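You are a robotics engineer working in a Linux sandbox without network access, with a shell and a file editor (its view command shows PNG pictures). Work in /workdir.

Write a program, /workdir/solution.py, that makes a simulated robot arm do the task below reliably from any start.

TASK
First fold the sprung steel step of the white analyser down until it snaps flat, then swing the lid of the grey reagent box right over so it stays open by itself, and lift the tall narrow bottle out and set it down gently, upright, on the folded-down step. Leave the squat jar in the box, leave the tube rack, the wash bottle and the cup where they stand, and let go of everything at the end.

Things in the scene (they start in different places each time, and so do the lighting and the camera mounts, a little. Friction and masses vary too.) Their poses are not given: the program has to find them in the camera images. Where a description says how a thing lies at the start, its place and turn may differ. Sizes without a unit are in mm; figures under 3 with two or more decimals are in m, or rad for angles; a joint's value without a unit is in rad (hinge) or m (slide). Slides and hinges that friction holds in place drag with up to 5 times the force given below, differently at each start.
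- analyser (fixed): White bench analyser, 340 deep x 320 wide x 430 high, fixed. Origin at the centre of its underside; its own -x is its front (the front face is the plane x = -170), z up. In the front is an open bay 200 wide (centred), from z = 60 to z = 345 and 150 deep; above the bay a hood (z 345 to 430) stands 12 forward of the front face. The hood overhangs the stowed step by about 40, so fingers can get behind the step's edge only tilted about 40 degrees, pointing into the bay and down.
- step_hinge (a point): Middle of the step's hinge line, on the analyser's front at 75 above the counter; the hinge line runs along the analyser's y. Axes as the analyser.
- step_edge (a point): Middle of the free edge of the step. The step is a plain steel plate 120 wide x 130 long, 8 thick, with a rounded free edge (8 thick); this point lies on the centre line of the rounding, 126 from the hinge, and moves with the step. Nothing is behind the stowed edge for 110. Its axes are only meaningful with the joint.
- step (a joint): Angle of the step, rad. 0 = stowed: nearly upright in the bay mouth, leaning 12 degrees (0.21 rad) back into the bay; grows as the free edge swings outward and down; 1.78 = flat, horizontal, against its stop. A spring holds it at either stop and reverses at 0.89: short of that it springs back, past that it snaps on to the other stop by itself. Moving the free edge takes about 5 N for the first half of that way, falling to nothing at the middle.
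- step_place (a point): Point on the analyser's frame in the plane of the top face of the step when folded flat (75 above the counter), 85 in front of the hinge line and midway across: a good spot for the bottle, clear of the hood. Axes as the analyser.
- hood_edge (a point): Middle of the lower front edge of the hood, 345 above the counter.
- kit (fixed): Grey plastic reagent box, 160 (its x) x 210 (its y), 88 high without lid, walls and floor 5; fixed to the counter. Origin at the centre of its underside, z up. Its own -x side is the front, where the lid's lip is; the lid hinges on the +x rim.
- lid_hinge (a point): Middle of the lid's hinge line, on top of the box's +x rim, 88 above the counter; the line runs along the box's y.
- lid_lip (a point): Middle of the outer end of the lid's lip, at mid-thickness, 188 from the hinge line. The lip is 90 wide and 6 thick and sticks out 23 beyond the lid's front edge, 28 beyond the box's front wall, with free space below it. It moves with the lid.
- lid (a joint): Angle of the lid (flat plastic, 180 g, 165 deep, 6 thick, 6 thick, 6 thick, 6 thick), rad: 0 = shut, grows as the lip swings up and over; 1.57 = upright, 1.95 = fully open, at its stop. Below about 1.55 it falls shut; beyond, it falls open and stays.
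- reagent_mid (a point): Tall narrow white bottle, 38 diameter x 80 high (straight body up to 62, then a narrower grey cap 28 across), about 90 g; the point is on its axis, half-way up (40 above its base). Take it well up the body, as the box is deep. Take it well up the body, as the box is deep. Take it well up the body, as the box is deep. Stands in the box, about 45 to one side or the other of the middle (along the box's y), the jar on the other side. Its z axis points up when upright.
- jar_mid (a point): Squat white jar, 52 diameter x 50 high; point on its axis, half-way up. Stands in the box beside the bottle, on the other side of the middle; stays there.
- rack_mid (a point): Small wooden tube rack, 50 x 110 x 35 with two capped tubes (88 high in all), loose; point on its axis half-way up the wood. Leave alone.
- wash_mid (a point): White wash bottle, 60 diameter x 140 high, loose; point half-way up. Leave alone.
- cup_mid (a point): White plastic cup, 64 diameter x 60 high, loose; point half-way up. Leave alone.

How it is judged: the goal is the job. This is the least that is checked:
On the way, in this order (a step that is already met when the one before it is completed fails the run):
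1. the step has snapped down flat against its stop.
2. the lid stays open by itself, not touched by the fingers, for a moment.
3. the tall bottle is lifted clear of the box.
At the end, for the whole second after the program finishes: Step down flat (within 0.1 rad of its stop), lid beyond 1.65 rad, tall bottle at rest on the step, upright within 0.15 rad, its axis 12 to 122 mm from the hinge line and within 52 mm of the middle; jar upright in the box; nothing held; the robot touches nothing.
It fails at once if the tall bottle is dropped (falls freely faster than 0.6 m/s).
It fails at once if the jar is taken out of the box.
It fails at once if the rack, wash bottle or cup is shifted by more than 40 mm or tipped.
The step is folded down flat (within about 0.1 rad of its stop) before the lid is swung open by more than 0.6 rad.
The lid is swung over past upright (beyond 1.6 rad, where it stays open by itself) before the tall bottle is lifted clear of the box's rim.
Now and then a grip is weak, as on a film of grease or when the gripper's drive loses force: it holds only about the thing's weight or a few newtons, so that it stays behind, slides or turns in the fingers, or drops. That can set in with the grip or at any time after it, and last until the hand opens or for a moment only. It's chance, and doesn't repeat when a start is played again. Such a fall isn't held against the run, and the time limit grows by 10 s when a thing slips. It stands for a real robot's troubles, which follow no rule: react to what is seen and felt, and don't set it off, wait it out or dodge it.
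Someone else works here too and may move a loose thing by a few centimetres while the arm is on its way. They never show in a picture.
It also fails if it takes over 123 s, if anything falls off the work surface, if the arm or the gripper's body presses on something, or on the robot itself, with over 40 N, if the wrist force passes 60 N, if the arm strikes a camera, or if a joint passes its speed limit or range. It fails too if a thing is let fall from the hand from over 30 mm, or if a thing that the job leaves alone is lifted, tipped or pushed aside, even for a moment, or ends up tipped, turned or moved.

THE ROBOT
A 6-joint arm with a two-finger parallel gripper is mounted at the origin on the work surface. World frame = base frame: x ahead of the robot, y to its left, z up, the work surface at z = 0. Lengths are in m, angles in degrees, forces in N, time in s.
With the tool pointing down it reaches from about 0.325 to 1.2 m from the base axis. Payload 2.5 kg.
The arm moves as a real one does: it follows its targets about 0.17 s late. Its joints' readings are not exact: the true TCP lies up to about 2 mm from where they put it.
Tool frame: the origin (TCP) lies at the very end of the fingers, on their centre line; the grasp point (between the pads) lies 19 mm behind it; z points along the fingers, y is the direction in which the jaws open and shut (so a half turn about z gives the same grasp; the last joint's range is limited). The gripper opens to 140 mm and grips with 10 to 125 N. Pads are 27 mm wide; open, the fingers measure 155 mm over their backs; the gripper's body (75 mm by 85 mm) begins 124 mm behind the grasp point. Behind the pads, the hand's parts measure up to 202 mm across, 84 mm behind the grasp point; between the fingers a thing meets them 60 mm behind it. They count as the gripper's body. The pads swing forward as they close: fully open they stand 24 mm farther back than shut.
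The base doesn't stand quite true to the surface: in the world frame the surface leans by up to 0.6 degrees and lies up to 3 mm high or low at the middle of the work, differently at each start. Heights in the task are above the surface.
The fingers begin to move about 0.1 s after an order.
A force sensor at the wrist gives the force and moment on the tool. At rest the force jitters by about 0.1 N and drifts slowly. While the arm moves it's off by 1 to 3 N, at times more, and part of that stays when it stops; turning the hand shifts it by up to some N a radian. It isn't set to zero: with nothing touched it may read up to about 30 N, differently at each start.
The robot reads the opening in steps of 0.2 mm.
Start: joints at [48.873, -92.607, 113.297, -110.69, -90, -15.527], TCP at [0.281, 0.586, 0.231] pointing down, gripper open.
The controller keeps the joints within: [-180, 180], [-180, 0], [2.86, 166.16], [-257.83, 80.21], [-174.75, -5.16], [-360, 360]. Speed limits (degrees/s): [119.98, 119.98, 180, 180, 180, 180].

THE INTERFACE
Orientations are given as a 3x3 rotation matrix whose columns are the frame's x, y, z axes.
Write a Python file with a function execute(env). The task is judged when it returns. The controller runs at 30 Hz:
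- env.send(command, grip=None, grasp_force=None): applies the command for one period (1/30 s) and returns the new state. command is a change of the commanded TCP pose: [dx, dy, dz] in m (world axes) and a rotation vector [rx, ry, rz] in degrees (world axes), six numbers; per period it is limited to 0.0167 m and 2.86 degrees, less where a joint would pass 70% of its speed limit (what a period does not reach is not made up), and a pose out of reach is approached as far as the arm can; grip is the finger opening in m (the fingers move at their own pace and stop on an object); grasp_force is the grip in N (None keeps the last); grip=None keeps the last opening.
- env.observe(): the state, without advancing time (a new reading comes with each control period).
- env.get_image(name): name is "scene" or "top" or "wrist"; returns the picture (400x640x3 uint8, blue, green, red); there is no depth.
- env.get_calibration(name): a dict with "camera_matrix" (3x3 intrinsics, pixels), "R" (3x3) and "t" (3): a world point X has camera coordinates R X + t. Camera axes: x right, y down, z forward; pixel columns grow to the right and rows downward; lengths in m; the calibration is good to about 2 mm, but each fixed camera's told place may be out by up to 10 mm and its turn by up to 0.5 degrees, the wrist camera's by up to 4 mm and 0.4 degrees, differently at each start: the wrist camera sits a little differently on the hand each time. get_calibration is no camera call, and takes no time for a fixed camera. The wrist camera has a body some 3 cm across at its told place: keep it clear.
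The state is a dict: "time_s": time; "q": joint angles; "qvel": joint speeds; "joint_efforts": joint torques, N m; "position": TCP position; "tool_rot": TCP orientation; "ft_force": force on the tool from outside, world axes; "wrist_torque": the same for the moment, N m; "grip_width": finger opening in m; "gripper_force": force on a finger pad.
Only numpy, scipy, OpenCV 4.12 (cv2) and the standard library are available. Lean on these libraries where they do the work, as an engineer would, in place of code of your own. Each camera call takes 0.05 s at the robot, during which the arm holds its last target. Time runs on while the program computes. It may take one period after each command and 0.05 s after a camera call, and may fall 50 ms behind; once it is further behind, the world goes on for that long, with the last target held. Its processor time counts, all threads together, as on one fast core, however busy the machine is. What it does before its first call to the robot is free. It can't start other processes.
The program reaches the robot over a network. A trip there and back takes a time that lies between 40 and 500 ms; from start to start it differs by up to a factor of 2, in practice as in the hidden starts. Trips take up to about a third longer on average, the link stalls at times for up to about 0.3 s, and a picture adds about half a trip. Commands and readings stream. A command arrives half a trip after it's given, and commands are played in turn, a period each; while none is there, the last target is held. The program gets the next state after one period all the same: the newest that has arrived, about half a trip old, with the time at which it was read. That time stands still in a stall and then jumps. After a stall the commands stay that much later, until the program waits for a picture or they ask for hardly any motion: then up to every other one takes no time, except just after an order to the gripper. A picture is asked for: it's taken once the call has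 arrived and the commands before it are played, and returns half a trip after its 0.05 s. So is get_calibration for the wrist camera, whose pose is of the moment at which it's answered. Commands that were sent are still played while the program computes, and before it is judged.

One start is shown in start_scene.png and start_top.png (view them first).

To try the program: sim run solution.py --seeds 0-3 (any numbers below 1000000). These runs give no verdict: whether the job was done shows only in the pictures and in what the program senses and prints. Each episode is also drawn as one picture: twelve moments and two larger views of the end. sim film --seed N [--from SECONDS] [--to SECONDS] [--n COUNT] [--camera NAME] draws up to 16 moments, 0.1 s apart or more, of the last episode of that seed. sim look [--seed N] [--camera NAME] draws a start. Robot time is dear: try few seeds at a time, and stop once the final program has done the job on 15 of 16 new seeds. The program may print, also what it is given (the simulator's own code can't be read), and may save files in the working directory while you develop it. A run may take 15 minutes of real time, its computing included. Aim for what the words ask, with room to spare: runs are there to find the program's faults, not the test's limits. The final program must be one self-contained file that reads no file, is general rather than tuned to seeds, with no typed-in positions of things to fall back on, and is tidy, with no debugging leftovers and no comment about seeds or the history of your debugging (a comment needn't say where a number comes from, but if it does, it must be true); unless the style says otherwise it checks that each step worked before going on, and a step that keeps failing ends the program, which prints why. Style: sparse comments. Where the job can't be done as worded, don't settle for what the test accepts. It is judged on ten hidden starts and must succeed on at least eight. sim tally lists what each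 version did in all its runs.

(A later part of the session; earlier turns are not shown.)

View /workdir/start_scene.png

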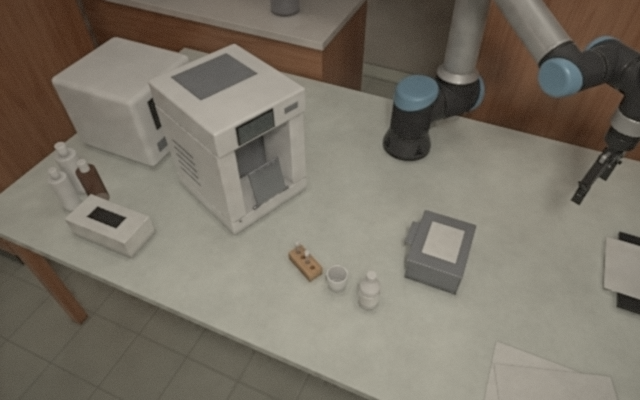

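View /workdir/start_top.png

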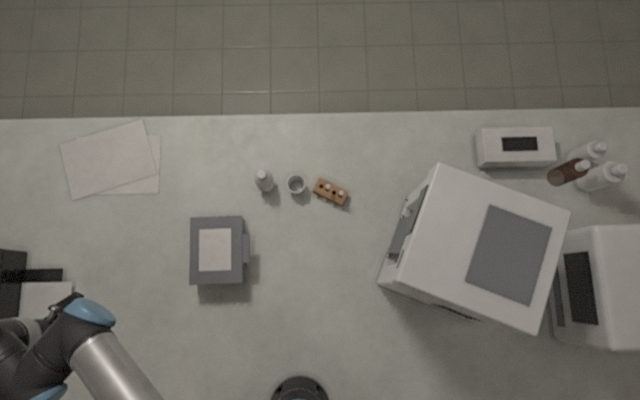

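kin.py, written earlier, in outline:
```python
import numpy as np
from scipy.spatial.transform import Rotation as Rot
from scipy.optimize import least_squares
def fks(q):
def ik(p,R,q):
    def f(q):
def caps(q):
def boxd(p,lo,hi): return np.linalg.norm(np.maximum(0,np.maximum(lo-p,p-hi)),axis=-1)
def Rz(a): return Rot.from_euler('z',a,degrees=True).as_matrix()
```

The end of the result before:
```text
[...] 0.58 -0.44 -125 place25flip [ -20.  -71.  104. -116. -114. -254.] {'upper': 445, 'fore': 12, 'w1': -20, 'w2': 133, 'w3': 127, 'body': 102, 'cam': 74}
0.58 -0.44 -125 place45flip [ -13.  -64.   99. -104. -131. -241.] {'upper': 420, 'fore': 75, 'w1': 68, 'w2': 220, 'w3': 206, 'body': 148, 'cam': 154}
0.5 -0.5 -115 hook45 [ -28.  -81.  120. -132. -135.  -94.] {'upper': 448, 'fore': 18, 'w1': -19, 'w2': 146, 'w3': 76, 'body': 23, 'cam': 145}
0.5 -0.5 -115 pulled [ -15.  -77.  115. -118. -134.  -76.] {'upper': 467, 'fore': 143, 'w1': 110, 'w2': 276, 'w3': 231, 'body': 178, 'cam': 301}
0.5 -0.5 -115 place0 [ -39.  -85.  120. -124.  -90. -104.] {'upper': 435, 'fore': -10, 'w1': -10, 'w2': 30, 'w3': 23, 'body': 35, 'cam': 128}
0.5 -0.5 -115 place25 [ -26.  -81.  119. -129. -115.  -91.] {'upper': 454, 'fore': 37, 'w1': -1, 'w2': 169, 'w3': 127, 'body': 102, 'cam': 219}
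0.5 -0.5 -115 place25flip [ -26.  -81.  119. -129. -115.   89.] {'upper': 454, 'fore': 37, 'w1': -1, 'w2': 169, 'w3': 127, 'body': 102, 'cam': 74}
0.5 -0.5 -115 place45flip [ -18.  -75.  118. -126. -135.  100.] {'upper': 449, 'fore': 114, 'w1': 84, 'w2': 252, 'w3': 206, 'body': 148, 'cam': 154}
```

```bash
cd /workdir; cat > scan.py <<'E'
from kin import *
def clear(o,A,p,R):
    q=ik(o+A@p,A@R,q0+[-1,0,0,0,0,-1]);r={}
    for k,(u,v,rad) in caps(q).items():
        P=(np.linspace(u,v,30)-o)@A
        r[k]=int(1000*(min(boxd(P,np.array([-.17,-.16,0]),np.array([.17,.16,.43])).min(),boxd(P,np.array([-.182,-.16,.345]),np.array([.17,.16,.43])).min())-rad))
    return min(r['w1'],r['fore'],r['w2'],r['w3']),r['body']
for name,p,tilts in [('hook',[-.128,0,.182],[42,48,55]),('hook+',[-.128,.03,.182],[42,48,55]),('place',[-.25,0,.11],[25,35,45])]:
  for t in tilts:
    for az in [-40,-25,-12,0,12,25,40,60]:
      print(name,t,az,[clear(np.array([x,y,0]),Rz(yaw),p,tool(180+az,t)) for x,y,yaw in [(.45,-.42,-90),(.55,-.45,-90),(.48,-.41,-110),(.47,-.41,-125),(.58,-.48,-125),(.5,-.5,-115)]])
E
python3 scan.py
```

```text
hook 42 -40 [(1, -4), (1, -4), (22, -4), (29, -4), (29, -4), (21, -4)]
hook 42 -25 [(12, 10), (8, 10), (5, 10), (22, 10), (21, 10), (4, 10)]
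hook 42 -12 [(28, 17), (22, 17), (-11, 17), (7, 17), (5, 17), (-12, 17)]
hook 42 0 [(40, 20), (32, 20), (-26, 20), (-9, 20), (-12, 20), (-25, 20)]
hook 42 12 [(65, 17), (54, 17), (-27, 17), (-31, 17), (-34, 17), (-22, 17)]
hook 42 25 [(53, 10), (53, 10), (17, 10), (-27, 10), (-22, 10), (20, 10)]
hook 42 40 [(29, -4), (29, -4), (29, -4), (26, -4), (29, -4), (29, -4)]
hook 42 60 [(-17, -33), (-17, -33), (-17, -33), (-17, -33), (-17, -33), (-17, -33)]
hook 48 -40 [(-2, 4), (-4, 4), (7, 4), (17, 4), (17, 4), (6, 4)]
hook 48 -25 [(24, 20), (21, 20), (-5, 20), (6, 20), (5, 20), (-6, 20)]
hook 48 -12 [(44, 29), (40, 29), (-11, 29), (-5, 29), (-7, 29), (-9, 29)]
hook 48 0 [(54, 31), (49, 31), (-10, 31), (-21, 31), (-23, 31), (-7, 31)]
hook 48 12 [(75, 29), (66, 29), (-12, 29), (-40, 29), (-38, 29), (-7, 29)]
hook 48 25 [(70, 20), (70, 20), (21, 20), (-24, 20), (-18, 20), (25, 20)]
hook 48 40 [(43, 4), (43, 4), (43, 4), (31, 4), (36, 4), (43, 4)]
hook 48 60 [(-6, -27), (-6, -27), (-6, -27), (-6, -27), (-6, -27), (-6, -27)]
hook 55 -40 [(0, 13), (-1, 13), (-13, 13), (-4, 13), (-5, 13), (-14, 13)]
hook 55 -25 [(40, 31), (38, 31), (-6, 31), (-6, 31), (-7, 31), (-4, 31)]
hook 55 -12 [(61, 41), (59, 41), (6, 41), (-3, 41), (-3, 41), (9, 41)]
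hook 55 0 [(70, 44), (67, 44), (11, 44), (-7, 44), (-5, 44), (15, 44)]
hook 55 12 [(89, 41), (82, 41), (6, 41), (-16, 41), (-14, 41), (12, 41)]
hook 55 25 [(89, 31), (89, 31), (29, 31), (-19, 31), (-11, 31), (36, 31)]
hook 55 40 [(59, 13), (59, 13), (59, 13), (35, 13), (41, 13), (59, 13)]
hook 55 60 [(9, -21), (9, -21), (9, -21), (9, -21), (9, -21), (9, -21)]
hook+ 42 -40 [(1, -4), (1, -4), (22, -4), (29, -4), (29, -4), (21, -4)]
hook+ 42 -25 [(8, 10), (6, 10), (6, 10), (21, 10), (20, 10), (4, 10)]
hook+ 42 -12 [(23, 17), (19, 17), (-11, 17), (7, 17), (5, 17), (-12, 17)]
hook+ 42 0 [(32, 20), (26, 20), (-27, 20), (-10, 20), (-13, 20), (-25, 20)]
hook+ 42 12 [(43, 17), (33, 17), (-35, 17), (-32, 17), (-34, 17), (-32, 17)]
hook+ 42 25 [(53, 10), (53, 10), (-13, 10), (-50, 10), (-50, 10), (-9, 10)]
hook+ 42 40 [(29, -4), (29, -4), (29, -4), (-2, -4), (0, -4), (29, -4)]
hook+ 42 60 [(-17, -33), (-17, -33), (-17, -33), (-17, -33), (-17, -33), (-17, -33)]
hook+ 48 -40 [(-4, 4), (-5, 4), (7, 4), (17, 4), (17, 4), (6, 4)]
hook+ 48 -25 [(20, 20), (18, 20), (-5, 20), (6, 20), (5, 20), (-6, 20)]
hook+ 48 -12 [(40, 29), (37, 29), (-11, 29), (-6, 29), (-7, 29), (-9, 29)]
hook+ 48 0 [(49, 31), (45, 31), (-10, 31), (-22, 31), (-23, 31), (-7, 31)]
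hook+ 48 12 [(55, 29), (48, 29), (-15, 29), (-40, 29), (-37, 29), (-11, 29)]
hook+ 48 25 [(70, 20), (70, 20), (-7, 20), (-50, 20), (-47, 20), (-2, 20)]
hook+ 48 40 [(43, 4), (43, 4), (43, 4), (3, 4), (7, 4), (43, 4)]
hook+ 48 60 [(-7, -27), (-7, -27), (-7, -27), (-7, -27), (-7, -27), (-7, -27)]
hook+ 55 -40 [(-2, 13), (-3, 13), (-13, 13), (-4, 13), (-5, 13), (-14, 13)]
hook+ 55 -25 [(37, 31), (36, 31), (-6, 31), (-7, 31), (-7, 31), (-4, 31)]
hook+ 55 -12 [(58, 41), (57, 41), (6, 41), (-4, 41), (-3, 41), (9, 41)]
hook+ 55 0 [(66, 44), (64, 44), (11, 44), (-6, 44), (-5, 44), (15, 44)]
hook+ 55 12 [(73, 41), (68, 41), (5, 41), (-16, 41), (-13, 41), (9, 41)]
hook+ 55 25 [(89, 31), (89, 31), (6, 31), (-36, 31), (-31, 31), (13, 31)]
hook+ 55 40 [(59, 13), (59, 13), (51, 13), (7, 13), (12, 13), (55, 13)]
hook+ 55 60 [(4, -21), (4, -21), (4, -21), (4, -21), (4, -21), (4, -21)]
place 25 -40 [(26, 86), (23, 86), (-8, 86), (-3, 86), (-4, 86), (-8, 86)]
place 25 -25 [(43, 96), (40, 96), (-6, 96), (-10, 96), (-10, 96), (-4, 96)]
place 25 -12 [(55, 101), (51, 101), (-4, 101), (-14, 101), (-14, 101), (-1, 101)]
place 25 0 [(63, 102), (58, 102), (-5, 102), (-20, 102), (-19, 102), (-1, 102)]
place 25 12 [(77, 101), (69, 101), (-8, 101), (-30, 101), (-28, 101), (-4, 101)]
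place 25 25 [(96, 96), (85, 96), (-8, 96), (-42, 96), (-39, 96), (-2, 96)]
place 25 40 [(102, 86), (102, 86), (14, 86), (-37, 86), (-31, 86), (19, 86)]
place 25 60 [(72, 68), (72, 68), (53, 68), (3, 68), (8, 68), (56, 68)]
place 35 -40 [(47, 105), (47, 105), (5, 105), (-3, 105), (-2, 105), (7, 105)]
place 35 -25 [(73, 118), (73, 118), (25, 118), (13, 118), (14, 118), (28, 118)]
place 35 -12 [(88, 124), (87, 124), (35, 124), (21, 124), (22, 124), (39, 124)]
place 35 0 [(95, 126), (94, 126), (38, 126), (22, 126), (24, 126), (43, 126)]
place 35 12 [(104, 124), (101, 124), (34, 124), (15, 124), (18, 124), (39, 124)]
place 35 25 [(124, 118), (117, 118), (27, 118), (1, 118), (4, 118), (34, 118)]
place 35 40 [(133, 105), (133, 105), (41, 105), (-12, 105), (-2, 105), (49, 105)]
place 35 60 [(94, 80), (94, 80), (87, 80), (31, 80), (38, 80), (91, 80)]
place 45 -40 [(70, 121), (71, 121), (32, 121), (21, 121), (22, 121), (35, 121)]
place 45 -25 [(102, 137), (104, 137), (62, 137), (52, 137), (53, 137), (66, 137)]
place 45 -12 [(118, 145), (121, 145), (77, 145), (66, 145), (68, 145), (80, 145)]
place 45 0 [(125, 148), (128, 148), (79, 148), (68, 148), (70, 148), (84, 148)]
place 45 12 [(132, 145), (133, 145), (73, 145), (60, 145), (62, 145), (78, 145)]
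place 45 25 [(151, 137), (148, 137), (62, 137), (40, 137), (43, 137), (71, 137)]
place 45 40 [(164, 121), (164, 121), (73, 121), (23, 121), (34, 121), (83, 121)]
place 45 60 [(117, 91), (117, 91), (112, 91), (52, 91), (62, 91), (117, 91)]
```

```bash
cd /workdir; cat > geo.py <<'E'
import numpy as np
from scipy.spatial.transform import Rotation as Rot
def rot(ax,deg): return Rot.from_euler(ax,deg,degrees=True).as_matrix()
DOWN=np.diag([1.,-1,-1]); UP=np.array([0,0,1.])
def hand(heading,tilt,skew=0):
    # points toward heading, camera on the upper side for tilt>0
    return rot('z',heading)@rot('y',-tilt)@DOWN@rot('x',skew)
def arm_spheres(p,R):
    z=R[:,2]; W=p-.3596*z; r=np.hypot(*W[:2])
    q1=np.arctan2(W[1],W[0])-np.arcsin(min(1,.174/r))
    e=np.array([np.cos(q1),np.sin(q1),0]); n=np.cross(UP,e)
    k=np.cross(n,z); k/=np.linalg.norm(k)
    P3=W+.11985*k; P2=P3-.174*n; S=.1807*UP
    v=P2-S; L=np.linalg.norm(v); v/=L
    along=(L*L+.6127**2-.5716**2)/(2*L)
    E=S+along*v+np.sqrt(max(0,.6127**2-along**2))*np.cross(v,n)
    segs=[(E+.039*n,P2+.039*n),(P2,P3),(P3+.03*k,W),(W-.02*z,W+.1*z)]
    return np.vstack([np.linspace(a,b,m) for (a,b),m in zip(segs,(20,8,6,5))]),L
def hand_pts(w):
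    P=[]
    for s in np.arange(0,.245,.008):
        if s<=.065: hx,ys=.0135,[w/2,w/2+.0075]
        elif s<.143: hx,ys=.02,[w/2*(.143-s)/.078,np.interp(s,[.065,.09,.143],[w/2+.02,w/2+.031,max(.063,w/2+.01)])]
        else: hx,ys=.0375,[0,.0425]
        P+=[(a*hx,b*y,-s) for a in(-1,1) for b in(-1,1) for y in ys]
        if .143<=s<.2: P+=[(a*.02,b*.063,-s) for a in(-1,1) for b in(-1,1)]
    P+=[(.075+a,-.019+b,-.224+c) for a in(-.02,.02) for b in(-.02,.02) for c in(-.02,.02)]
    return np.array(P)
def dist(P,frame,boxes):
    o,A=frame; Q=(P-o)@A; B=np.array(boxes)/1000
    d=np.maximum(B[:,None,0::2]-Q,Q-B[:,None,1::2])
    return (np.linalg.norm(np.maximum(d,0),axis=2)+np.minimum(d.max(2),0)).min()
AN=[(-170,170,-160,-100,0,430),(-170,170,100,160,0,430),(-20,170,-160,160,0,430),(-182,170,-160,160,345,430),(-170,170,-160,160,0,60)]
KIT=[(-80,-75,-105,105,0,88),(75,80,-105,105,0,88),(-80,80,-105,-100,0,88),(-80,80,100,105,0,88)]
LAY=[(.5,-.488,64.5,.585,.28,92),(.46,-.478,86.5,.54,.256,83),(.48,-.51,77,.458,.245,76),(.474,-.51,66.5,.587,.283,73),(.497,-.526,71,.475,.19,73),(.53,-.5,66,.546,.2,76),(.44,-.455,69.6,.526,.235,95.5),(.485,-.467,82,.555,.178,82),(.52,-.543,67.6,.5,.177,97),(.46,-.555,65,.53,.26,75.5),(.43,-.45,62,.46,.17,98),(.54,-.45,62,.46,.17,72),(.43,-.45,90,.6,.17,98),(.54,-.45,90,.46,.17,98)]
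def frames(l):
    A=rot('z',l[2]-180); B=rot('z',l[5])
    return (np.array([l[0],l[1],0])-.055*A[:,0],A),(np.array([l[3],l[4],0]),B)
def armc(p,R,an):
    P,L=arm_spheres(p,R); return min(dist(P,an,AN)-.05,(L-.27))
if __name__=='__main__':
  for l in LAY:
    an,kit=frames(l); ya=l[2]-180; yk=l[5]; print(l)
    H=hand_pts(0)
    for t in (42,48,55):
      best=[]
      for y in (-.035,0,.035):
        for sk in range(-40,41,10):
          R=hand(ya,t,sk); p=an[0]+an[1]@[-.128,y,.182]
          best.append((int(1e3*min(armc(p,R,an),dist(H@R.T+p,an,AN))),int(1e3*armc(p,R,an)),y,sk))
      print('  hook',t,sorted(best)[::-1][:2],end='')
    print('\n  lid',[(t,[int(1e3*armc(kit[0]+kit[1]@[-.105,0,.088-.02/np.tan(np.radians(t))],hand(yk,t,sk),an)) for sk in (-20,0,20)]) for t in (20,25,30,40)])
    H=hand_pts(.06)
    for t in (15,20,25,30,35,40):
      pl=max((int(1e3*min(armc(p+.019*R[:,2],R,an),dist(H@R.T+p+.019*R[:,2],an,AN))),az) for az in range(-90,121,15) for R in [hand(ya+az,t)] for p in [an[0]+an[1]@[-.255,0,.13]])
      pk=[]
      for s in(-1,1):
        p=kit[0]+kit[1]@[0,s*.045,.06]
        lid=(kit[0]+kit[1]@[.08,0,.088],kit[1]@rot('y',111.7))
        pk.append(max((int(1e3*min(armc(q,R,an),dist(P,kit,KIT+[(-26,26,-s*45-26,-s*45+26,0,55)]),dist(P,lid,[(-188,0,-105,105,0,6)]),dist(arm_spheres(q,R)[0],lid,[(-188,0,-105,105,0,6)])-.05)),az) for az in range(0,360,15) for R in [hand(yk+az,t)] for q in [p+.019*R[:,2]] for P in [H@R.T+q]))
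      print('  t',t,'place',pl,'pick',pk)
E
python3 - <<'E'
import sys; sys.path.insert(0,'/workdir')
import kin,geo,numpy as np
R=geo.hand(-110,45,10);p=np.array([.5,-.3,.2]);q=kin.ik(p,R,kin.q0+[-1,0,0,0,0,-4]);c=kin.caps(q);P,L=geo.arm_spheres(p,R);print(c['fore'],c['w1'],P[[0,19,20,27]])
E
python3 geo.py
```

```text
(array([-0.02435373,  0.05347908,  0.79182124]), array([ 0.36772358, -0.12055132,  0.41412003]), 0.05) (array([ 0.35190135, -0.1561976 ,  0.41412003]), array([ 0.42087003, -0.00081639,  0.41412003]), 0.05) [[-0.02446037  0.05350864  0.7918144 ]
 [ 0.36780572 -0.12043241  0.41419239]
 [ 0.35199664 -0.15608452  0.41419239]
 [ 0.42252946  0.00297874  0.41419239]]
(0.5, -0.488, 64.5, 0.585, 0.28, 92)
  hook 42 [(3, 18, 0, 20), (0, 52, -0.035, 20)]  hook 48 [(13, 23, 0.035, 30), (12, 12, 0, 20)]  hook 55 [(19, 19, 0.035, 30), (17, 17, 0, 20)]
  lid [(20, [82, 63, 105]), (25, [82, 43, 84]), (30, [82, 24, 64]), (40, [82, -5, 27])]
  t 15 place (9, -90) pick [(28, 270), (28, 270)]
  t 20 place (27, 75) pick [(26, 270), (26, 90)]
  t 25 place (44, 75) pick [(24, 270), (24, 90)]
  t 30 place (45, 75) pick [(23, 270), (23, 90)]
  t 35 place (58, 60) pick [(21, 270), (21, 90)]
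  t 40 place (61, 60) pick [(19, 270), (19, 90)]
(0.46, -0.478, 86.5, 0.54, 0.256, 83)
  hook 42 [(11, 43, -0.035, 0), (11, 24, 0, 0)]  hook 48 [(34, 40, 0, 0), (33, 53, -0.035, 0)]  hook 55 [(57, 57, 0, 0), (54, 59, 0.035, 10)]
  lid [(20, [4, 80, 71]), (25, [0, 60, 50]), (30, [-3, 42, 29]), (40, [-10, 7, -8])]
  t 15 place (45, 60) pick [(28, 270), (28, 270)]
  t 20 place (54, 60) pick [(26, 270), (26, 90)]
  t 25 place (66, 30) pick [(24, 270), (24, 90)]
  t 30 place (72, 15) pick [(23, 270), (23, 90)]
  t 35 place (78, 0) pick [(21, 270), (21, 90)]
  t 40 place (88, 0) pick [(19, 270), (19, 90)]
(0.48, -0.51, 77, 0.458, 0.245, 76)
  hook 42 [(9, 53, -0.035, 10), (9, 21, 0, 10)]  hook 48 [(28, 28, 0, 10), (24, 34, 0.035, 20)]  hook 55 [(47, 47, 0.035, 20), (42, 42, 0, 10)]
  lid [(20, [-90, 43, 67]), (25, [-93, 41, 52]), (30, [-96, 38, 38]), (40, [-96, 34, 20])]
  t 15 place (37, 60) pick [(28, 270), (28, 270)]
  t 20 place (54, 60) pick [(26, 270), (26, 90)]
  t 25 place (61, 45) pick [(24, 270), (24, 90)]
  t 30 place (70, 45) pick [(23, 270), (23, 90)]
  t 35 place (71, 45) pick [(21, 270), (21, 90)]
  t 40 place (79, 30) pick [(9, 270), (19, 90)]
(0.474, -0.51, 66.5, 0.587, 0.283, 73)
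  hook 42 [(9, 14, -0.035, 10), (3, 32, 0, 20)]  hook 48 [(20, 27, 0, 20), (16, 16, -0.035, 10)]  hook 55 [(28, 34, 0, 20), (24, 33, 0.035, 30)]
  lid [(20, [27, 109, 87]), (25, [14, 99, 64]), (30, [0, 93, 42]), (40, [-27, 92, 2])]
  t 15 place (16, 90) pick [(28, 270), (28, 270)]
  t 20 place (39, 75) pick [(26, 270), (26, 90)]
  t 25 place (45, 60) pick [(24, 270), (24, 90)]
  t 30 place (60, 60) pick [(23, 270), (23, 90)]
  t 35 place (61, 60) pick [(21, 270), (21, 90)]
  t 40 place (61, 60) pick [(19, 270), (19, 90)]
(0.497, -0.526, 71, 0.475, 0.19, 73)
  hook 42 [(9, 32, -0.035, 10), (3, 47, 0, 20)]  hook 48 [(20, 44, 0, 20), (17, 34, -0.035, 10)]  hook 55 [(30, 30, 0.035, 20), (28, 52, 0, 20)]
  lid [(20, [-86, 50, 57]), (25, [-86, 50, 53]), (30, [-86, 49, 52]), (40, [-81, 50, 43])]
  t 15 place (25, 75) pick [(28, 270), (28, 270)]
  t 20 place (41, 75) pick [(26, 270), (26, 90)]
  t 25 place (60, 60) pick [(24, 270), (24, 90)]
  t 30 place (60, 60) pick [(23, 270), (23, 90)]
  t 35 place (65, 45) pick [(13, 345), (21, 90)]
  t 40 place (73, 45) pick [(8, 255), (19, 90)]
(0.53, -0.5, 66, 0.546, 0.2, 76)
  hook 42 [(3, 22, 0, 20), (3, 3, -0.035, 10)]  hook 48 [(16, 16, 0, 20), (13, 27, 0.035, 30)]  hook 55 [(23, 23, 0.035, 30), (23, 23, 0, 20)]
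  lid [(20, [-15, 122, 10]), (25, [-19, 110, 3]), (30, [-24, 82, 2]), (40, [-31, 31, -5])]
  t 15 place (9, -90) pick [(28, 270), (28, 270)]
  t 20 place (29, 75) pick [(26, 270), (26, 90)]
  t 25 place (44, 75) pick [(24, 270), (24, 90)]
  t 30 place (50, 60) pick [(23, 270), (23, 90)]
  t 35 place (61, 60) pick [(21, 270), (21, 90)]
  t 40 place (61, 60) pick [(19, 270), (19, 90)]
(0.44, -0.455, 69.6, 0.526, 0.235, 95.5)
  hook 42 [(9, 14, -0.035, 10), (3, 32, 0, 20)]  hook 48 [(20, 26, 0, 20), (14, 14, -0.035, 10)]  hook 55 [(28, 32, 0, 20), (24, 32, 0.035, 30)]
  lid [(20, [38, 6, 58]), (25, [45, -14, 37]), (30, [51, -34, 17]), (40, [32, -66, -19])]
  t 15 place (18, 90) pick [(28, 270), (28, 270)]
  t 20 place (41, 75) pick [(26, 270), (26, 90)]
  t 25 place (46, 60) pick [(24, 270), (24, 90)]
  t 30 place (60, 60) pick [(23, 270), (23, 90)]
  t 35 place (59, 60) pick [(21, 270), (21, 90)]
  t 40 place (54, 45) pick [(19, 270), (19, 90)]
(0.485, -0.467, 82, 0.555, 0.178, 82)
  hook 42 [(11, 14, -0.035, 0), (9, 60, -0.035, 10)]  hook 48 [(31, 34, 0, 10), (27, 27, -0.035, 0)]  hook 55 [(47, 52, 0.035, 20), (47, 47, 0, 10)]
  lid [(20, [15, 6, -5]), (25, [16, -6, -26]), (30, [18, -12, -47]), (40, [22, -26, -85])]
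  t 15 place (43, 60) pick [(28, 270), (28, 270)]
  t 20 place (54, 60) pick [(26, 270), (26, 90)]
  t 25 place (67, 45) pick [(24, 270), (24, 90)]
  t 30 place (70, 45) pick [(23, 270), (23, 90)]
  t 35 place (73, 30) pick [(21, 270), (21, 90)]
  t 40 place (77, 0) pick [(19, 270), (19, 90)]
(0.52, -0.543, 67.6, 0.5, 0.177, 97)
  hook 42 [(9, 21, -0.035, 10), (3, 37, 0, 20)]  hook 48 [(20, 33, 0, 20), (17, 23, -0.035, 10)]  hook 55 [(28, 42, 0, 20), (24, 40, 0.035, 30)]
  lid [(20, [28, 104, 57]), (25, [41, 91, 37]), (30, [54, 78, 18]), (40, [55, 49, -17])]
  t 15 place (18, 90) pick [(28, 270), (28, 270)]
  t 20 place (41, 75) pick [(26, 270), (26, 90)]
  t 25 place (49, 60) pick [(24, 270), (24, 90)]
  t 30 place (60, 60) pick [(19, 270), (23, 90)]
  t 35 place (61, 60) pick [(13, 345), (21, 90)]
  t 40 place (67, 45) pick [(9, 345), (19, 90)]
(0.46, -0.555, 65, 0.53, 0.26, 75.5)
  hook 42 [(9, 23, -0.035, 10), (3, 39, 0, 20)]  hook 48 [(20, 36, 0, 20), (17, 25, -0.035, 10)]  hook 55 [(28, 44, 0, 20), (24, 42, 0.035, 30)]
  lid [(20, [-26, 104, 102]), (25, [-36, 98, 81]), (30, [-46, 92, 62]), (40, [-64, 82, 28])]
  t 15 place (20, 90) pick [(28, 270), (28, 270)]
  t 20 place (41, 75) pick [(26, 270), (26, 90)]
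  t 25 place (53, 60) pick [(24, 270), (24, 90)]
  t 30 place (60, 60) pick [(23, 270), (23, 90)]
  t 35 place (61, 60) pick [(21, 270), (21, 90)]
  t 40 place (69, 45) pick [(19, 270), (19, 90)]
(0.43, -0.45, 62, 0.46, 0.17, 98)
  hook 42 [(3, 8, 0, 20), (0, 42, -0.035, 20)]  hook 48 [(13, 13, 0.035, 30), (3, 47, 0, 30)]  hook 55 [(9, 39, 0, 30), (8, 31, -0.035, 20)]
  lid [(20, [0, 35, -19]), (25, [17, 22, -37]), (30, [-2, 6, -55]), (40, [-36, -29, -78])]
  t 15 place (9, -90) pick [(28, 270), (28, 90)]
  t 20 place (23, 90) pick [(26, 270), (26, 90)]
  t 25 place (44, 75) pick [(18, 90), (24, 90)]
  t 30 place (45, 75) pick [(13, 345), (23, 90)]
  t 35 place (47, 60) pick [(13, 345), (21, 90)]
  t 40 place (57, 60) pick [(9, 345), (19, 90)]
(0.54, -0.45, 62, 0.46, 0.17, 72)
  hook 42 [(5, 5, 0, -10), (5, 5, -0.035, -10)]  hook 48 [(3, 37, 0, 30), (3, 3, 0.035, 30)]  hook 55 [(9, 31, 0, 30), (8, 21, -0.035, 20)]
  lid [(20, [-97, 37, 29]), (25, [-93, 39, 2]), (30, [-88, 40, -20]), (40, [-78, 43, -34])]
  t 15 place (10, -90) pick [(28, 270), (28, 270)]
  t 20 place (20, 90) pick [(26, 270), (26, 90)]
  t 25 place (29, 75) pick [(24, 270), (24, 90)]
  t 30 place (45, 75) pick [(14, 255), (23, 90)]
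  t 35 place (44, 75) pick [(12, 255), (21, 90)]
  t 40 place (45, 60) pick [(8, 255), (19, 90)]
(0.43, -0.45, 90, 0.6, 0.17, 98)
  hook 42 [(11, 56, -0.035, 0), (11, 34, 0, 0)]  hook 48 [(34, 48, 0, 0), (33, 43, 0.035, 0)]  hook 55 [(55, 55, 0, 0), (50, 61, -0.035, -10)]
  lid [(20, [-2, -13, -5]), (25, [-21, -35, -25]), (30, [-39, -56, -33]), (40, [-56, -86, -37])]
  t 15 place (45, 60) pick [(28, 270), (28, 270)]
  t 20 place (48, 15) pick [(26, 270), (26, 90)]
  t 25 place (55, 15) pick [(24, 270), (24, 90)]
  t 30 place (69, 0) pick [(23, 270), (23, 90)]
  t 35 place (76, 0) pick [(21, 270), (21, 90)]
  t 40 place (83, -15) pick [(19, 270), (19, 90)]
(0.54, -0.45, 90, 0.46, 0.17, 98)
  hook 42 [(11, 35, -0.035, 0), (11, 17, 0, 0)]  hook 48 [(34, 34, 0, 0), (33, 47, -0.035, 0)]  hook 55 [(53, 53, 0.035, 10), (53, 53, 0, 0)]
  lid [(20, [0, 40, 3]), (25, [17, 29, -18]), (30, [31, 15, -39]), (40, [-15, -17, -78])]
  t 15 place (45, 60) pick [(28, 270), (28, 90)]
  t 20 place (54, 60) pick [(26, 270), (26, 90)]
  t 25 place (67, 45) pick [(18, 90), (24, 90)]
  t 30 place (77, 30) pick [(13, 345), (23, 90)]
  t 35 place (80, 15) pick [(13, 345), (21, 90)]
  t 40 place (88, 0) pick [(9, 345), (19, 90)]
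```

```bash
cd /workdir; cat > scan2.py <<'E'
from geo import *
for l in LAY:
    an,kit=frames(l); ya=l[2]-180; yk=l[5]; print(l)
    for t,dep in ((16,.055),(20,.05),(25,.04),(32,.03)):
      print('   ',t,[max(int(1e3*armc(kit[0]+kit[1]@[-.1,y,.088-dep],hand(yk,t,sk),an)) for y in (-.03,0,.03)) for sk in range(-50,51,10)])
E
python3 scan2.py
```

```text
(0.5, -0.488, 64.5, 0.585, 0.28, 92)
    16 [-31, 1, 54, 117, 124, 90, 108, 141, 176, 196, 208]
    20 [-36, -3, 50, 114, 116, 76, 90, 123, 159, 186, 201]
    25 [-42, -7, 47, 109, 108, 59, 67, 101, 139, 174, 192]
    32 [-48, -13, 43, 102, 100, 40, 38, 73, 112, 155, 179]
(0.46, -0.478, 86.5, 0.54, 0.256, 83)
    16 [-97, -70, -19, 42, 104, 103, 97, 95, 95, 98, 121]
    20 [-107, -79, -27, 36, 88, 87, 80, 78, 78, 83, 108]
    25 [-118, -89, -34, 30, 73, 69, 60, 57, 58, 64, 92]
    32 [-132, -102, -45, 23, 68, 46, 33, 29, 30, 38, 72]
(0.48, -0.51, 77, 0.458, 0.245, 76)
    16 [-189, -170, -116, -52, 12, 78, 114, 95, 85, 92, 101]
    20 [-207, -186, -128, -62, 5, 72, 107, 84, 68, 76, 88]
    25 [-182, -194, -138, -69, 0, 68, 102, 73, 49, 58, 71]
    32 [-168, -118, -142, -77, -6, 62, 96, 60, 24, 33, 50]
(0.474, -0.51, 66.5, 0.587, 0.283, 73)
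    16 [-24, -12, 21, 70, 127, 137, 111, 115, 131, 149, 169]
    20 [-35, -25, 8, 57, 116, 127, 96, 95, 112, 132, 155]
    25 [-49, -40, -6, 44, 104, 116, 80, 72, 90, 112, 138]
    32 [-65, -59, -26, 24, 87, 100, 65, 41, 61, 85, 115]
(0.497, -0.526, 71, 0.475, 0.19, 73)
    16 [-210, -180, -118, -51, 16, 83, 121, 88, 44, 43, 55]
    20 [-178, -194, -128, -58, 11, 79, 119, 85, 32, 27, 41]
    25 [-170, -118, -134, -62, 8, 77, 117, 83, 21, 8, 24]
    32 [-153, -99, -129, -66, 4, 74, 91, 82, 12, -17, 2]
(0.53, -0.5, 66, 0.546, 0.2, 76)
    16 [-117, -90, -39, 23, 90, 130, 100, 42, 26, 46, 67]
    20 [-128, -101, -48, 15, 84, 126, 100, 36, 9, 29, 53]
    25 [-141, -112, -56, 9, 80, 115, 103, 32, -12, 10, 36]
    32 [-158, -127, -67, 2, 74, 88, 73, 32, -37, -15, 13]
(0.44, -0.455, 69.6, 0.526, 0.235, 95.5)
    16 [-112, -66, -2, 67, 70, 36, 62, 91, 122, 155, 186]
    20 [-116, -68, -2, 64, 64, 19, 44, 73, 106, 140, 175]
    25 [-120, -67, 0, 59, 58, -1, 23, 52, 86, 122, 160]
    32 [-123, -65, 5, 53, 47, -20, -4, 25, 59, 98, 140]
(0.485, -0.467, 82, 0.555, 0.178, 82)
    16 [-114, -77, -18, 48, 63, 37, 18, 17, 19, 24, 38]
    20 [-121, -82, -22, 46, 62, 29, 1, 0, 2, 9, 25]
    25 [-130, -88, -24, 45, 64, 22, -19, -20, -17, -9, 9]
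    32 [-139, -94, -27, 45, 63, 17, -47, -49, -45, -35, -8]
(0.52, -0.543, 67.6, 0.5, 0.177, 97)
    16 [-157, -94, -22, 49, 120, 136, 93, 90, 123, 157, 191]
    20 [-156, -89, -17, 55, 126, 133, 78, 74, 107, 143, 179]
    25 [-151, -81, -7, 65, 128, 121, 61, 54, 88, 125, 164]
    32 [-142, -67, 7, 80, 94, 94, 38, 27, 63, 102, 144]
(0.46, -0.555, 65, 0.53, 0.26, 75.5)
    16 [-99, -83, -40, 15, 77, 142, 148, 127, 144, 165, 188]
    20 [-111, -96, -53, 4, 68, 134, 138, 111, 126, 149, 174]
    25 [-126, -111, -66, -6, 59, 127, 127, 93, 104, 129, 157]
    32 [-146, -132, -85, -21, 47, 118, 117, 71, 76, 103, 135]
(0.43, -0.45, 62, 0.46, 0.17, 98)
    16 [-147, -130, -55, 17, 79, 74, 7, 15, 53, 93, 129]
    20 [-147, -121, -47, 25, 69, 66, 0, 0, 39, 80, 121]
    25 [-141, -107, -33, 23, 44, 46, -11, -18, 21, 63, 107]
    32 [-131, -86, -14, 14, 12, 13, -30, -43, -2, 42, 89]
(0.54, -0.45, 62, 0.46, 0.17, 72)
    16 [-181, -183, -137, -67, 1, 69, 83, 67, 61, -4, -53]
    20 [-171, -130, -143, -72, -2, 65, 80, 46, 41, -3, -54]
    25 [-162, -114, -128, -73, -3, 65, 74, 23, 20, -2, -61]
    32 [-139, -88, -84, -72, -3, 64, 64, 3, -8, -6, -66]
(0.43, -0.45, 90, 0.6, 0.17, 98)
    16 [-25, 20, 35, 17, 11, 9, 12, 30, 85, 112, 131]
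    20 [-25, 22, 28, 3, -5, -8, -6, 16, 75, 101, 122]
    25 [-22, 22, 24, -14, -25, -31, -29, 2, 60, 89, 111]
    32 [-18, 9, 8, -39, -53, -61, -61, 0, 40, 71, 97]
(0.54, -0.45, 90, 0.46, 0.17, 98)
    16 [-147, -130, -55, 17, 84, 80, 29, 25, 31, 41, 53]
    20 [-147, -121, -47, 25, 77, 71, 14, 7, 14, 25, 39]
    25 [-141, -107, -33, 38, 68, 60, -3, -14, -6, 6, 23]
    32 [-131, -86, -14, 32, 32, 30, -22, -44, -34, -19, 0]
```

```bash
cd /workdir; cat > scan3.py <<'E'
from geo import *
import pickle,cv2
for l in LAY:
    an,kit=frames(l); ya=l[2]-180; yk=l[5]; print(l)
    H=hand_pts(0); o=[]
    for t in (42,46,50,55):
      a=np.radians(t); d=np.array([np.sin(a),0,-np.cos(a)]); n=np.array([np.cos(a),0,np.sin(a)])
      c=np.array([-.1438,0,.1982])+.0245*n+.035*d
      best=[]
      for y in (-.035,0,.035):
        for sk in range(-40,41,5):
          R=hand(ya,t,sk); p=an[0]+an[1]@(c+[0,y,0]); R=R@rot('z',180)
          best.append((int(1e3*min(armc(p,R,an),dist(H@R.T+p,an,AN))),y,sk))
      o.append((t,max(best)))
    print('  hook',o)
    H=hand_pts(.14); o=[]
    for t in (55,60,65,70,75,80,90):
      R=hand(ya,t)@rot('z',180); p=an[0]+an[1]@[-.147,0,.183]+R[:,2]*.035
      o.append((t,int(1e3*armc(p,R,an))))
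    print('  pinch',o)
D=pickle.load(open('d/g0.pkl','rb')); P,_=arm_spheres(D['s']['position'],D['s']['tool_rot']); o=[]
for n,(x0,y0) in [('top',(0,250)),('scene',(490,0))]:
    im,c=D[n]; im=cv2.resize(im[y0:y0+150,x0:x0+150],None,fx=5,fy=5,interpolation=2)
    for p in P[[19,20,27,28,33,38]]:
        X=c['R']@p+c['t']; u=c['camera_matrix']@X/X[2]
        cv2.circle(im,(int((u[0]-x0)*5),int((u[1]-y0)*5)),int(5*.05*c['camera_matrix'][0,0]/X[2]),(0,255,0),1)
    o.append(im)
cv2.imwrite('m0.png',cv2.convertScaleAbs(np.hstack(o),alpha=1.5))
E
python3 scan3.py
```

View /workdir/m0.png

```text
(0.5, -0.488, 64.5, 0.585, 0.28, 92)
  hook [(42, (8, -0.035, -20)), (46, (8, 0.035, 25)), (50, (2, 0.035, 25)), (55, (6, 0, 20))]
  pinch [(55, -4), (60, 8), (65, 20), (70, 30), (75, 40), (80, 50), (90, 75)]
(0.46, -0.478, 86.5, 0.54, 0.256, 83)
  hook [(42, (8, 0.035, 20)), (46, (17, 0.035, 20)), (50, (25, 0.035, 20)), (55, (36, 0.035, 15))]
  pinch [(55, 54), (60, 72), (65, 80), (70, 87), (75, 91), (80, 92), (90, 81)]
(0.48, -0.51, 77, 0.458, 0.245, 76)
  hook [(42, (8, 0.035, 20)), (46, (17, 0.035, 20)), (50, (25, 0.035, 20)), (55, (29, 0.035, 20))]
  pinch [(55, 28), (60, 44), (65, 61), (70, 70), (75, 76), (80, 81), (90, 77)]
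(0.474, -0.51, 66.5, 0.587, 0.283, 73)
  hook [(42, (7, 0.035, 25)), (46, (10, 0.035, 25)), (50, (13, 0.035, 25)), (55, (13, 0.035, 25))]
  pinch [(55, 4), (60, 16), (65, 27), (70, 40), (75, 51), (80, 59), (90, 74)]
(0.497, -0.526, 71, 0.475, 0.19, 73)
  hook [(42, (8, 0.035, 20)), (46, (10, 0.035, 25)), (50, (13, 0.035, 25)), (55, (17, 0.035, 25))]
  pinch [(55, 15), (60, 27), (65, 42), (70, 58), (75, 65), (80, 70), (90, 73)]
(0.53, -0.5, 66, 0.546, 0.2, 76)
  hook [(42, (8, -0.035, -20)), (46, (10, 0.035, 25)), (50, (6, 0.035, 25)), (55, (6, 0, 20))]
  pinch [(55, -1), (60, 11), (65, 22), (70, 33), (75, 43), (80, 52), (90, 75)]
(0.44, -0.455, 69.6, 0.526, 0.235, 95.5)
  hook [(42, (7, 0.035, 25)), (46, (10, 0.035, 25)), (50, (13, 0.035, 25)), (55, (12, 0.035, 25))]
  pinch [(55, 2), (60, 15), (65, 25), (70, 37), (75, 47), (80, 55), (90, 74)]
(0.485, -0.467, 82, 0.555, 0.178, 82)
  hook [(42, (8, 0.035, 20)), (46, (17, 0.035, 20)), (50, (25, 0.035, 20)), (55, (29, 0.035, 20))]
  pinch [(55, 32), (60, 48), (65, 64), (70, 72), (75, 78), (80, 82), (90, 78)]
(0.52, -0.543, 67.6, 0.5, 0.177, 97)
  hook [(42, (7, 0.035, 25)), (46, (10, 0.035, 25)), (50, (13, 0.035, 25)), (55, (17, 0.035, 25))]
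  pinch [(55, 8), (60, 21), (65, 34), (70, 48), (75, 60), (80, 65), (90, 73)]
(0.46, -0.555, 65, 0.53, 0.26, 75.5)
  hook [(42, (7, 0.035, 25)), (46, (10, 0.035, 25)), (50, (13, 0.035, 25)), (55, (17, 0.035, 25))]
  pinch [(55, 9), (60, 22), (65, 34), (70, 49), (75, 60), (80, 66), (90, 73)]
(0.43, -0.45, 62, 0.46, 0.17, 98)
  hook [(42, (8, -0.035, -20)), (46, (6, -0.035, -25)), (50, (0, 0.035, 30)), (55, (4, 0.035, 30))]
  pinch [(55, -9), (60, 4), (65, 16), (70, 27), (75, 38), (80, 49), (90, 77)]
(0.54, -0.45, 62, 0.46, 0.17, 72)
  hook [(42, (8, 0, -10)), (46, (10, -0.035, -20)), (50, (1, -0.035, -25)), (55, (0, 0.035, 30))]
  pinch [(55, -13), (60, 1), (65, 14), (70, 26), (75, 38), (80, 49), (90, 65)]
(0.43, -0.45, 90, 0.6, 0.17, 98)
  hook [(42, (8, 0.035, 20)), (46, (17, 0.035, 15)), (50, (25, 0.035, 10)), (55, (36, 0.035, 10))]
  pinch [(55, 46), (60, 39), (65, 34), (70, 34), (75, 42), (80, 61), (90, 82)]
(0.54, -0.45, 90, 0.46, 0.17, 98)
  hook [(42, (8, 0.035, 20)), (46, (17, 0.035, 20)), (50, (25, 0.035, 20)), (55, (36, 0.035, 15))]
  pinch [(55, 48), (60, 67), (65, 77), (70, 84), (75, 89), (80, 91), (90, 80)]
```

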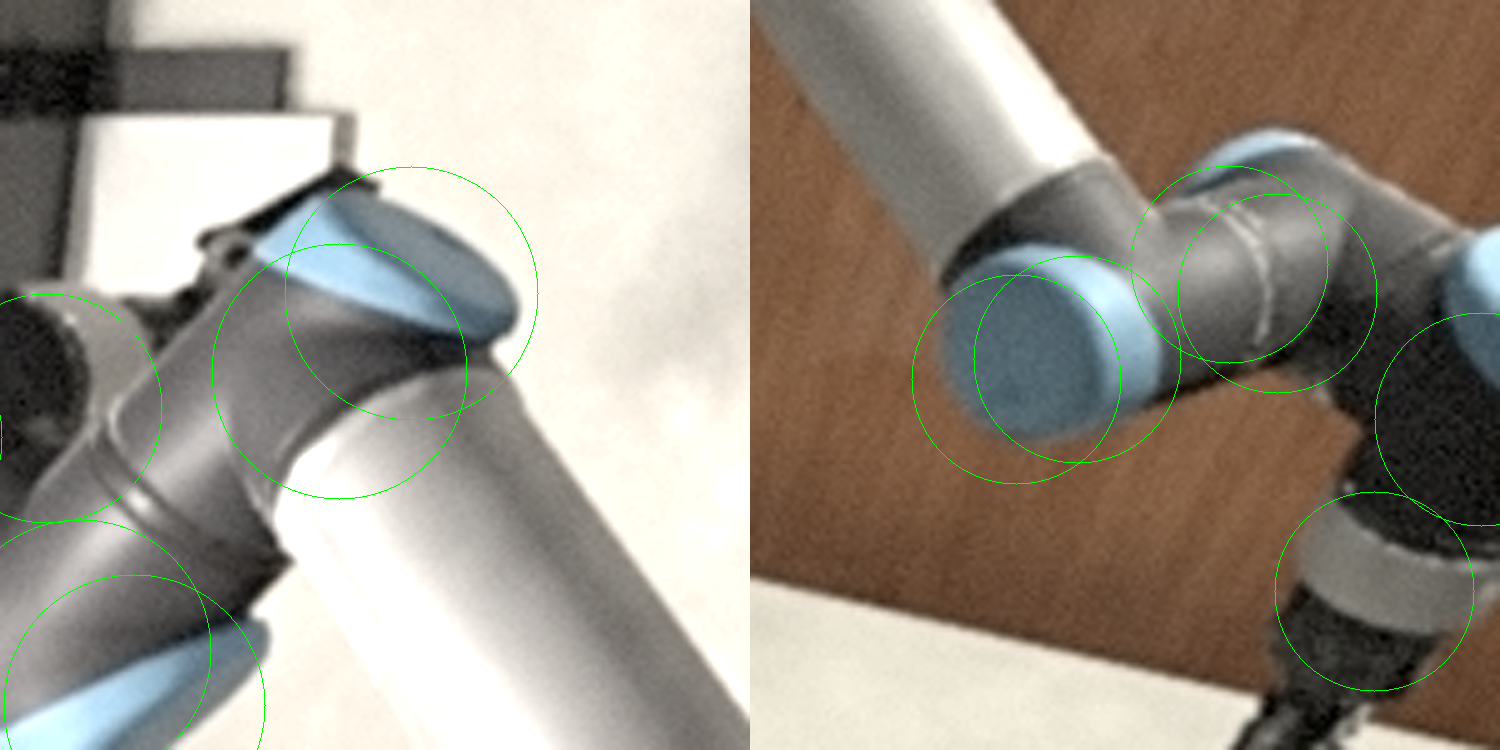

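```bash
cd /workdir; cat > scan4.py <<'E'
from geo import *
for l in LAY[:2]+LAY[3:6]+LAY[-4:]:
    an,kit=frames(l); ya=l[2]-180; yk=l[5]; print(l)
    for w,back in ((.06,.004),(.08,.007),(.1,.011),(.14,.024)):
      H=hand_pts(w); o=[]
      for t in (20,25,30,35,40,45):
        a=np.radians(t); d=np.array([np.sin(a),0,-np.cos(a)]); n=np.array([np.cos(a),0,np.sin(a)])
        c=np.array([-.1438,0,.1982])+(.012-w/2)*n+.03*d
        best=[]
        for y in (-.03,0,.03):
          for sk in range(-50,51,10):
            R=hand(ya,t,sk)@rot('z',90); p=an[0]+an[1]@(c+[0,y,0])+back*R[:,2]
            best.append((int(1e3*min(armc(p,R,an),dist(H@R.T+p,an,AN))),y,sk))
        o.append((t,max(best)))
      print('  ',w,o)
E
python3 scan4.py
```

```text
(0.5, -0.488, 64.5, 0.585, 0.28, 92)
   0.06 [(20, (-7, 0.03, 30)), (25, (-1, -0.03, -30)), (30, (0, 0.03, 30)), (35, (8, 0, 20)), (40, (19, 0.03, 30)), (45, (26, 0.03, 30))]
   0.08 [(20, (0, -0.03, -30)), (25, (4, -0.03, -30)), (30, (8, 0.03, 30)), (35, (18, 0.03, 30)), (40, (25, 0.03, 30)), (45, (26, 0.03, 30))]
   0.1 [(20, (9, -0.03, -30)), (25, (10, 0.03, 30)), (30, (17, 0.03, 30)), (35, (24, 0.03, 30)), (40, (29, 0.03, 30)), (45, (24, 0.03, 30))]
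   0.14 [(20, (18, 0.03, 30)), (25, (24, 0.03, 30)), (30, (29, 0.03, 30)), (35, (26, 0.03, 30)), (40, (22, 0, 30)), (45, (24, 0, 30))]
(0.46, -0.478, 86.5, 0.54, 0.256, 83)
   0.06 [(20, (-7, 0.03, 30)), (25, (-1, -0.03, -30)), (30, (0, 0.03, 30)), (35, (8, 0.03, 20)), (40, (20, 0.03, 20)), (45, (31, 0.03, 20))]
   0.08 [(20, (0, -0.03, -30)), (25, (3, 0.03, 30)), (30, (6, 0.03, 20)), (35, (18, -0.03, 0)), (40, (30, 0.03, 20)), (45, (41, 0.03, 10))]
   0.1 [(20, (3, 0.03, 30)), (25, (9, 0.03, 30)), (30, (15, 0.03, 20)), (35, (28, 0.03, 20)), (40, (40, 0, 10)), (45, (43, -0.03, 0))]
   0.14 [(20, (18, 0.03, 20)), (25, (26, 0.03, 20)), (30, (37, 0.03, 20)), (35, (48, 0, 10)), (40, (39, -0.03, 0)), (45, (27, 0.03, 0))]
(0.474, -0.51, 66.5, 0.587, 0.283, 73)
   0.06 [(20, (-7, 0.03, 30)), (25, (-1, -0.03, -30)), (30, (0, 0.03, 30)), (35, (8, 0, 20)), (40, (20, 0, 20)), (45, (26, 0.03, 30))]
   0.08 [(20, (0, -0.03, -30)), (25, (4, -0.03, -30)), (30, (8, 0.03, 30)), (35, (18, 0.03, 30)), (40, (25, 0.03, 30)), (45, (30, 0.03, 30))]
   0.1 [(20, (9, -0.03, -30)), (25, (10, 0.03, 30)), (30, (17, 0.03, 30)), (35, (25, 0, 20)), (40, (30, 0.03, 30)), (45, (35, 0.03, 30))]
   0.14 [(20, (18, 0.03, 30)), (25, (26, 0, 20)), (30, (31, 0, 20)), (35, (34, 0.03, 30)), (40, (36, 0.03, 30)), (45, (24, 0.03, 30))]
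(0.497, -0.526, 71, 0.475, 0.19, 73)
   0.06 [(20, (-7, 0.03, 30)), (25, (-1, -0.03, -30)), (30, (0, 0.03, 30)), (35, (8, 0.03, 20)), (40, (20, 0, 20)), (45, (28, -0.03, 10))]
   0.08 [(20, (0, -0.03, -30)), (25, (4, -0.03, -30)), (30, (8, 0.03, 30)), (35, (18, 0.03, 30)), (40, (27, -0.03, 10)), (45, (30, 0.03, 30))]
   0.1 [(20, (9, -0.03, -30)), (25, (10, 0.03, 30)), (30, (17, 0.03, 30)), (35, (26, -0.03, 10)), (40, (30, 0.03, 30)), (45, (35, 0.03, 30))]
   0.14 [(20, (18, 0.03, 30)), (25, (26, 0, 20)), (30, (32, 0, 20)), (35, (35, 0, 20)), (40, (37, 0, 20)), (45, (26, -0.03, 10))]
(0.53, -0.5, 66, 0.546, 0.2, 76)
   0.06 [(20, (-7, 0.03, 30)), (25, (-1, -0.03, -30)), (30, (0, 0.03, 30)), (35, (8, 0, 20)), (40, (20, 0, 20)), (45, (26, 0.03, 30))]
   0.08 [(20, (0, -0.03, -30)), (25, (4, -0.03, -30)), (30, (8, 0.03, 30)), (35, (18, 0.03, 30)), (40, (25, 0.03, 30)), (45, (30, 0.03, 30))]
   0.1 [(20, (9, -0.03, -30)), (25, (10, 0.03, 30)), (30, (17, 0.03, 30)), (35, (24, 0.03, 30)), (40, (30, 0.03, 30)), (45, (28, 0.03, 30))]
   0.14 [(20, (18, 0.03, 30)), (25, (25, 0, 20)), (30, (29, 0.03, 30)), (35, (30, 0.03, 30)), (40, (25, 0.03, 30)), (45, (24, 0, 30))]
(0.43, -0.45, 62, 0.46, 0.17, 98)
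   0.06 [(20, (-7, 0.03, 30)), (25, (-1, -0.03, -30)), (30, (0, 0.03, 30)), (35, (8, 0, 20)), (40, (19, 0.03, 30)), (45, (19, 0.03, 30))]
   0.08 [(20, (0, -0.03, -30)), (25, (4, -0.03, -30)), (30, (8, 0.03, 30)), (35, (18, 0.03, 30)), (40, (23, 0.03, 30)), (45, (16, 0.03, 30))]
   0.1 [(20, (9, -0.03, -30)), (25, (11, -0.03, -30)), (30, (17, 0.03, 30)), (35, (24, 0.03, 30)), (40, (19, 0.03, 30)), (45, (17, 0, 30))]
   0.14 [(20, (18, 0.03, 30)), (25, (24, 0.03, 30)), (30, (24, 0.03, 30)), (35, (19, 0, 30)), (40, (22, 0, 30)), (45, (24, 0, 30))]
(0.54, -0.45, 62, 0.46, 0.17, 72)
   0.06 [(20, (-7, 0.03, 30)), (25, (-1, -0.03, -30)), (30, (0, 0.03, 30)), (35, (8, 0, -20)), (40, (15, 0.03, 30)), (45, (9, 0.03, 30))]
   0.08 [(20, (0, -0.03, -30)), (25, (4, -0.03, -30)), (30, (8, 0.03, 30)), (35, (18, 0.03, 30)), (40, (12, 0.03, 30)), (45, (12, 0, 30))]
   0.1 [(20, (9, -0.03, -30)), (25, (12, -0.03, -30)), (30, (17, 0.03, 30)), (35, (14, 0.03, 30)), (40, (13, 0, 30)), (45, (17, 0, 30))]
   0.14 [(20, (18, 0.03, 30)), (25, (16, 0.03, 30)), (30, (15, 0, 30)), (35, (19, 0, 30)), (40, (22, 0, 30)), (45, (24, 0, 30))]
(0.43, -0.45, 90, 0.6, 0.17, 98)
   0.06 [(20, (-7, 0.03, 30)), (25, (-1, -0.03, -30)), (30, (-1, 0.03, 10)), (35, (7, 0.03, 10)), (40, (20, 0.03, 10)), (45, (31, 0.03, 10))]
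   0.08 [(20, (0, -0.03, -30)), (25, (-4, 0.03, 20)), (30, (6, 0.03, 20)), (35, (18, 0.03, 0)), (40, (30, 0.03, 10)), (45, (41, 0.03, 0))]
   0.1 [(20, (1, -0.03, -30)), (25, (3, 0.03, 20)), (30, (15, 0.03, 10)), (35, (27, 0.03, 10)), (40, (40, 0, 0)), (45, (43, 0.03, 0))]
   0.14 [(20, (18, 0.03, 20)), (25, (25, -0.03, 0)), (30, (36, 0.03, 10)), (35, (45, -0.03, 0)), (40, (39, 0, 0)), (45, (27, 0.03, 0))]
(0.54, -0.45, 90, 0.46, 0.17, 98)
   0.06 [(20, (-7, 0.03, 30)), (25, (-1, -0.03, -30)), (30, (0, 0.03, 30)), (35, (8, 0.03, 20)), (40, (20, 0.03, 20)), (45, (31, 0.03, 20))]
   0.08 [(20, (0, -0.03, -30)), (25, (3, 0.03, 30)), (30, (8, 0.03, 30)), (35, (18, 0.03, 30)), (40, (30, 0.03, 20)), (45, (41, 0.03, 20))]
   0.1 [(20, (5, -0.03, -30)), (25, (10, 0.03, 30)), (30, (17, 0.03, 30)), (35, (28, 0.03, 20)), (40, (40, 0.03, 20)), (45, (43, -0.03, 0))]
   0.14 [(20, (18, 0.03, 30)), (25, (26, 0.03, 20)), (30, (37, 0.03, 20)), (35, (48, 0.03, 20)), (40, (39, -0.03, 0)), (45, (27, 0.03, 0))]
```

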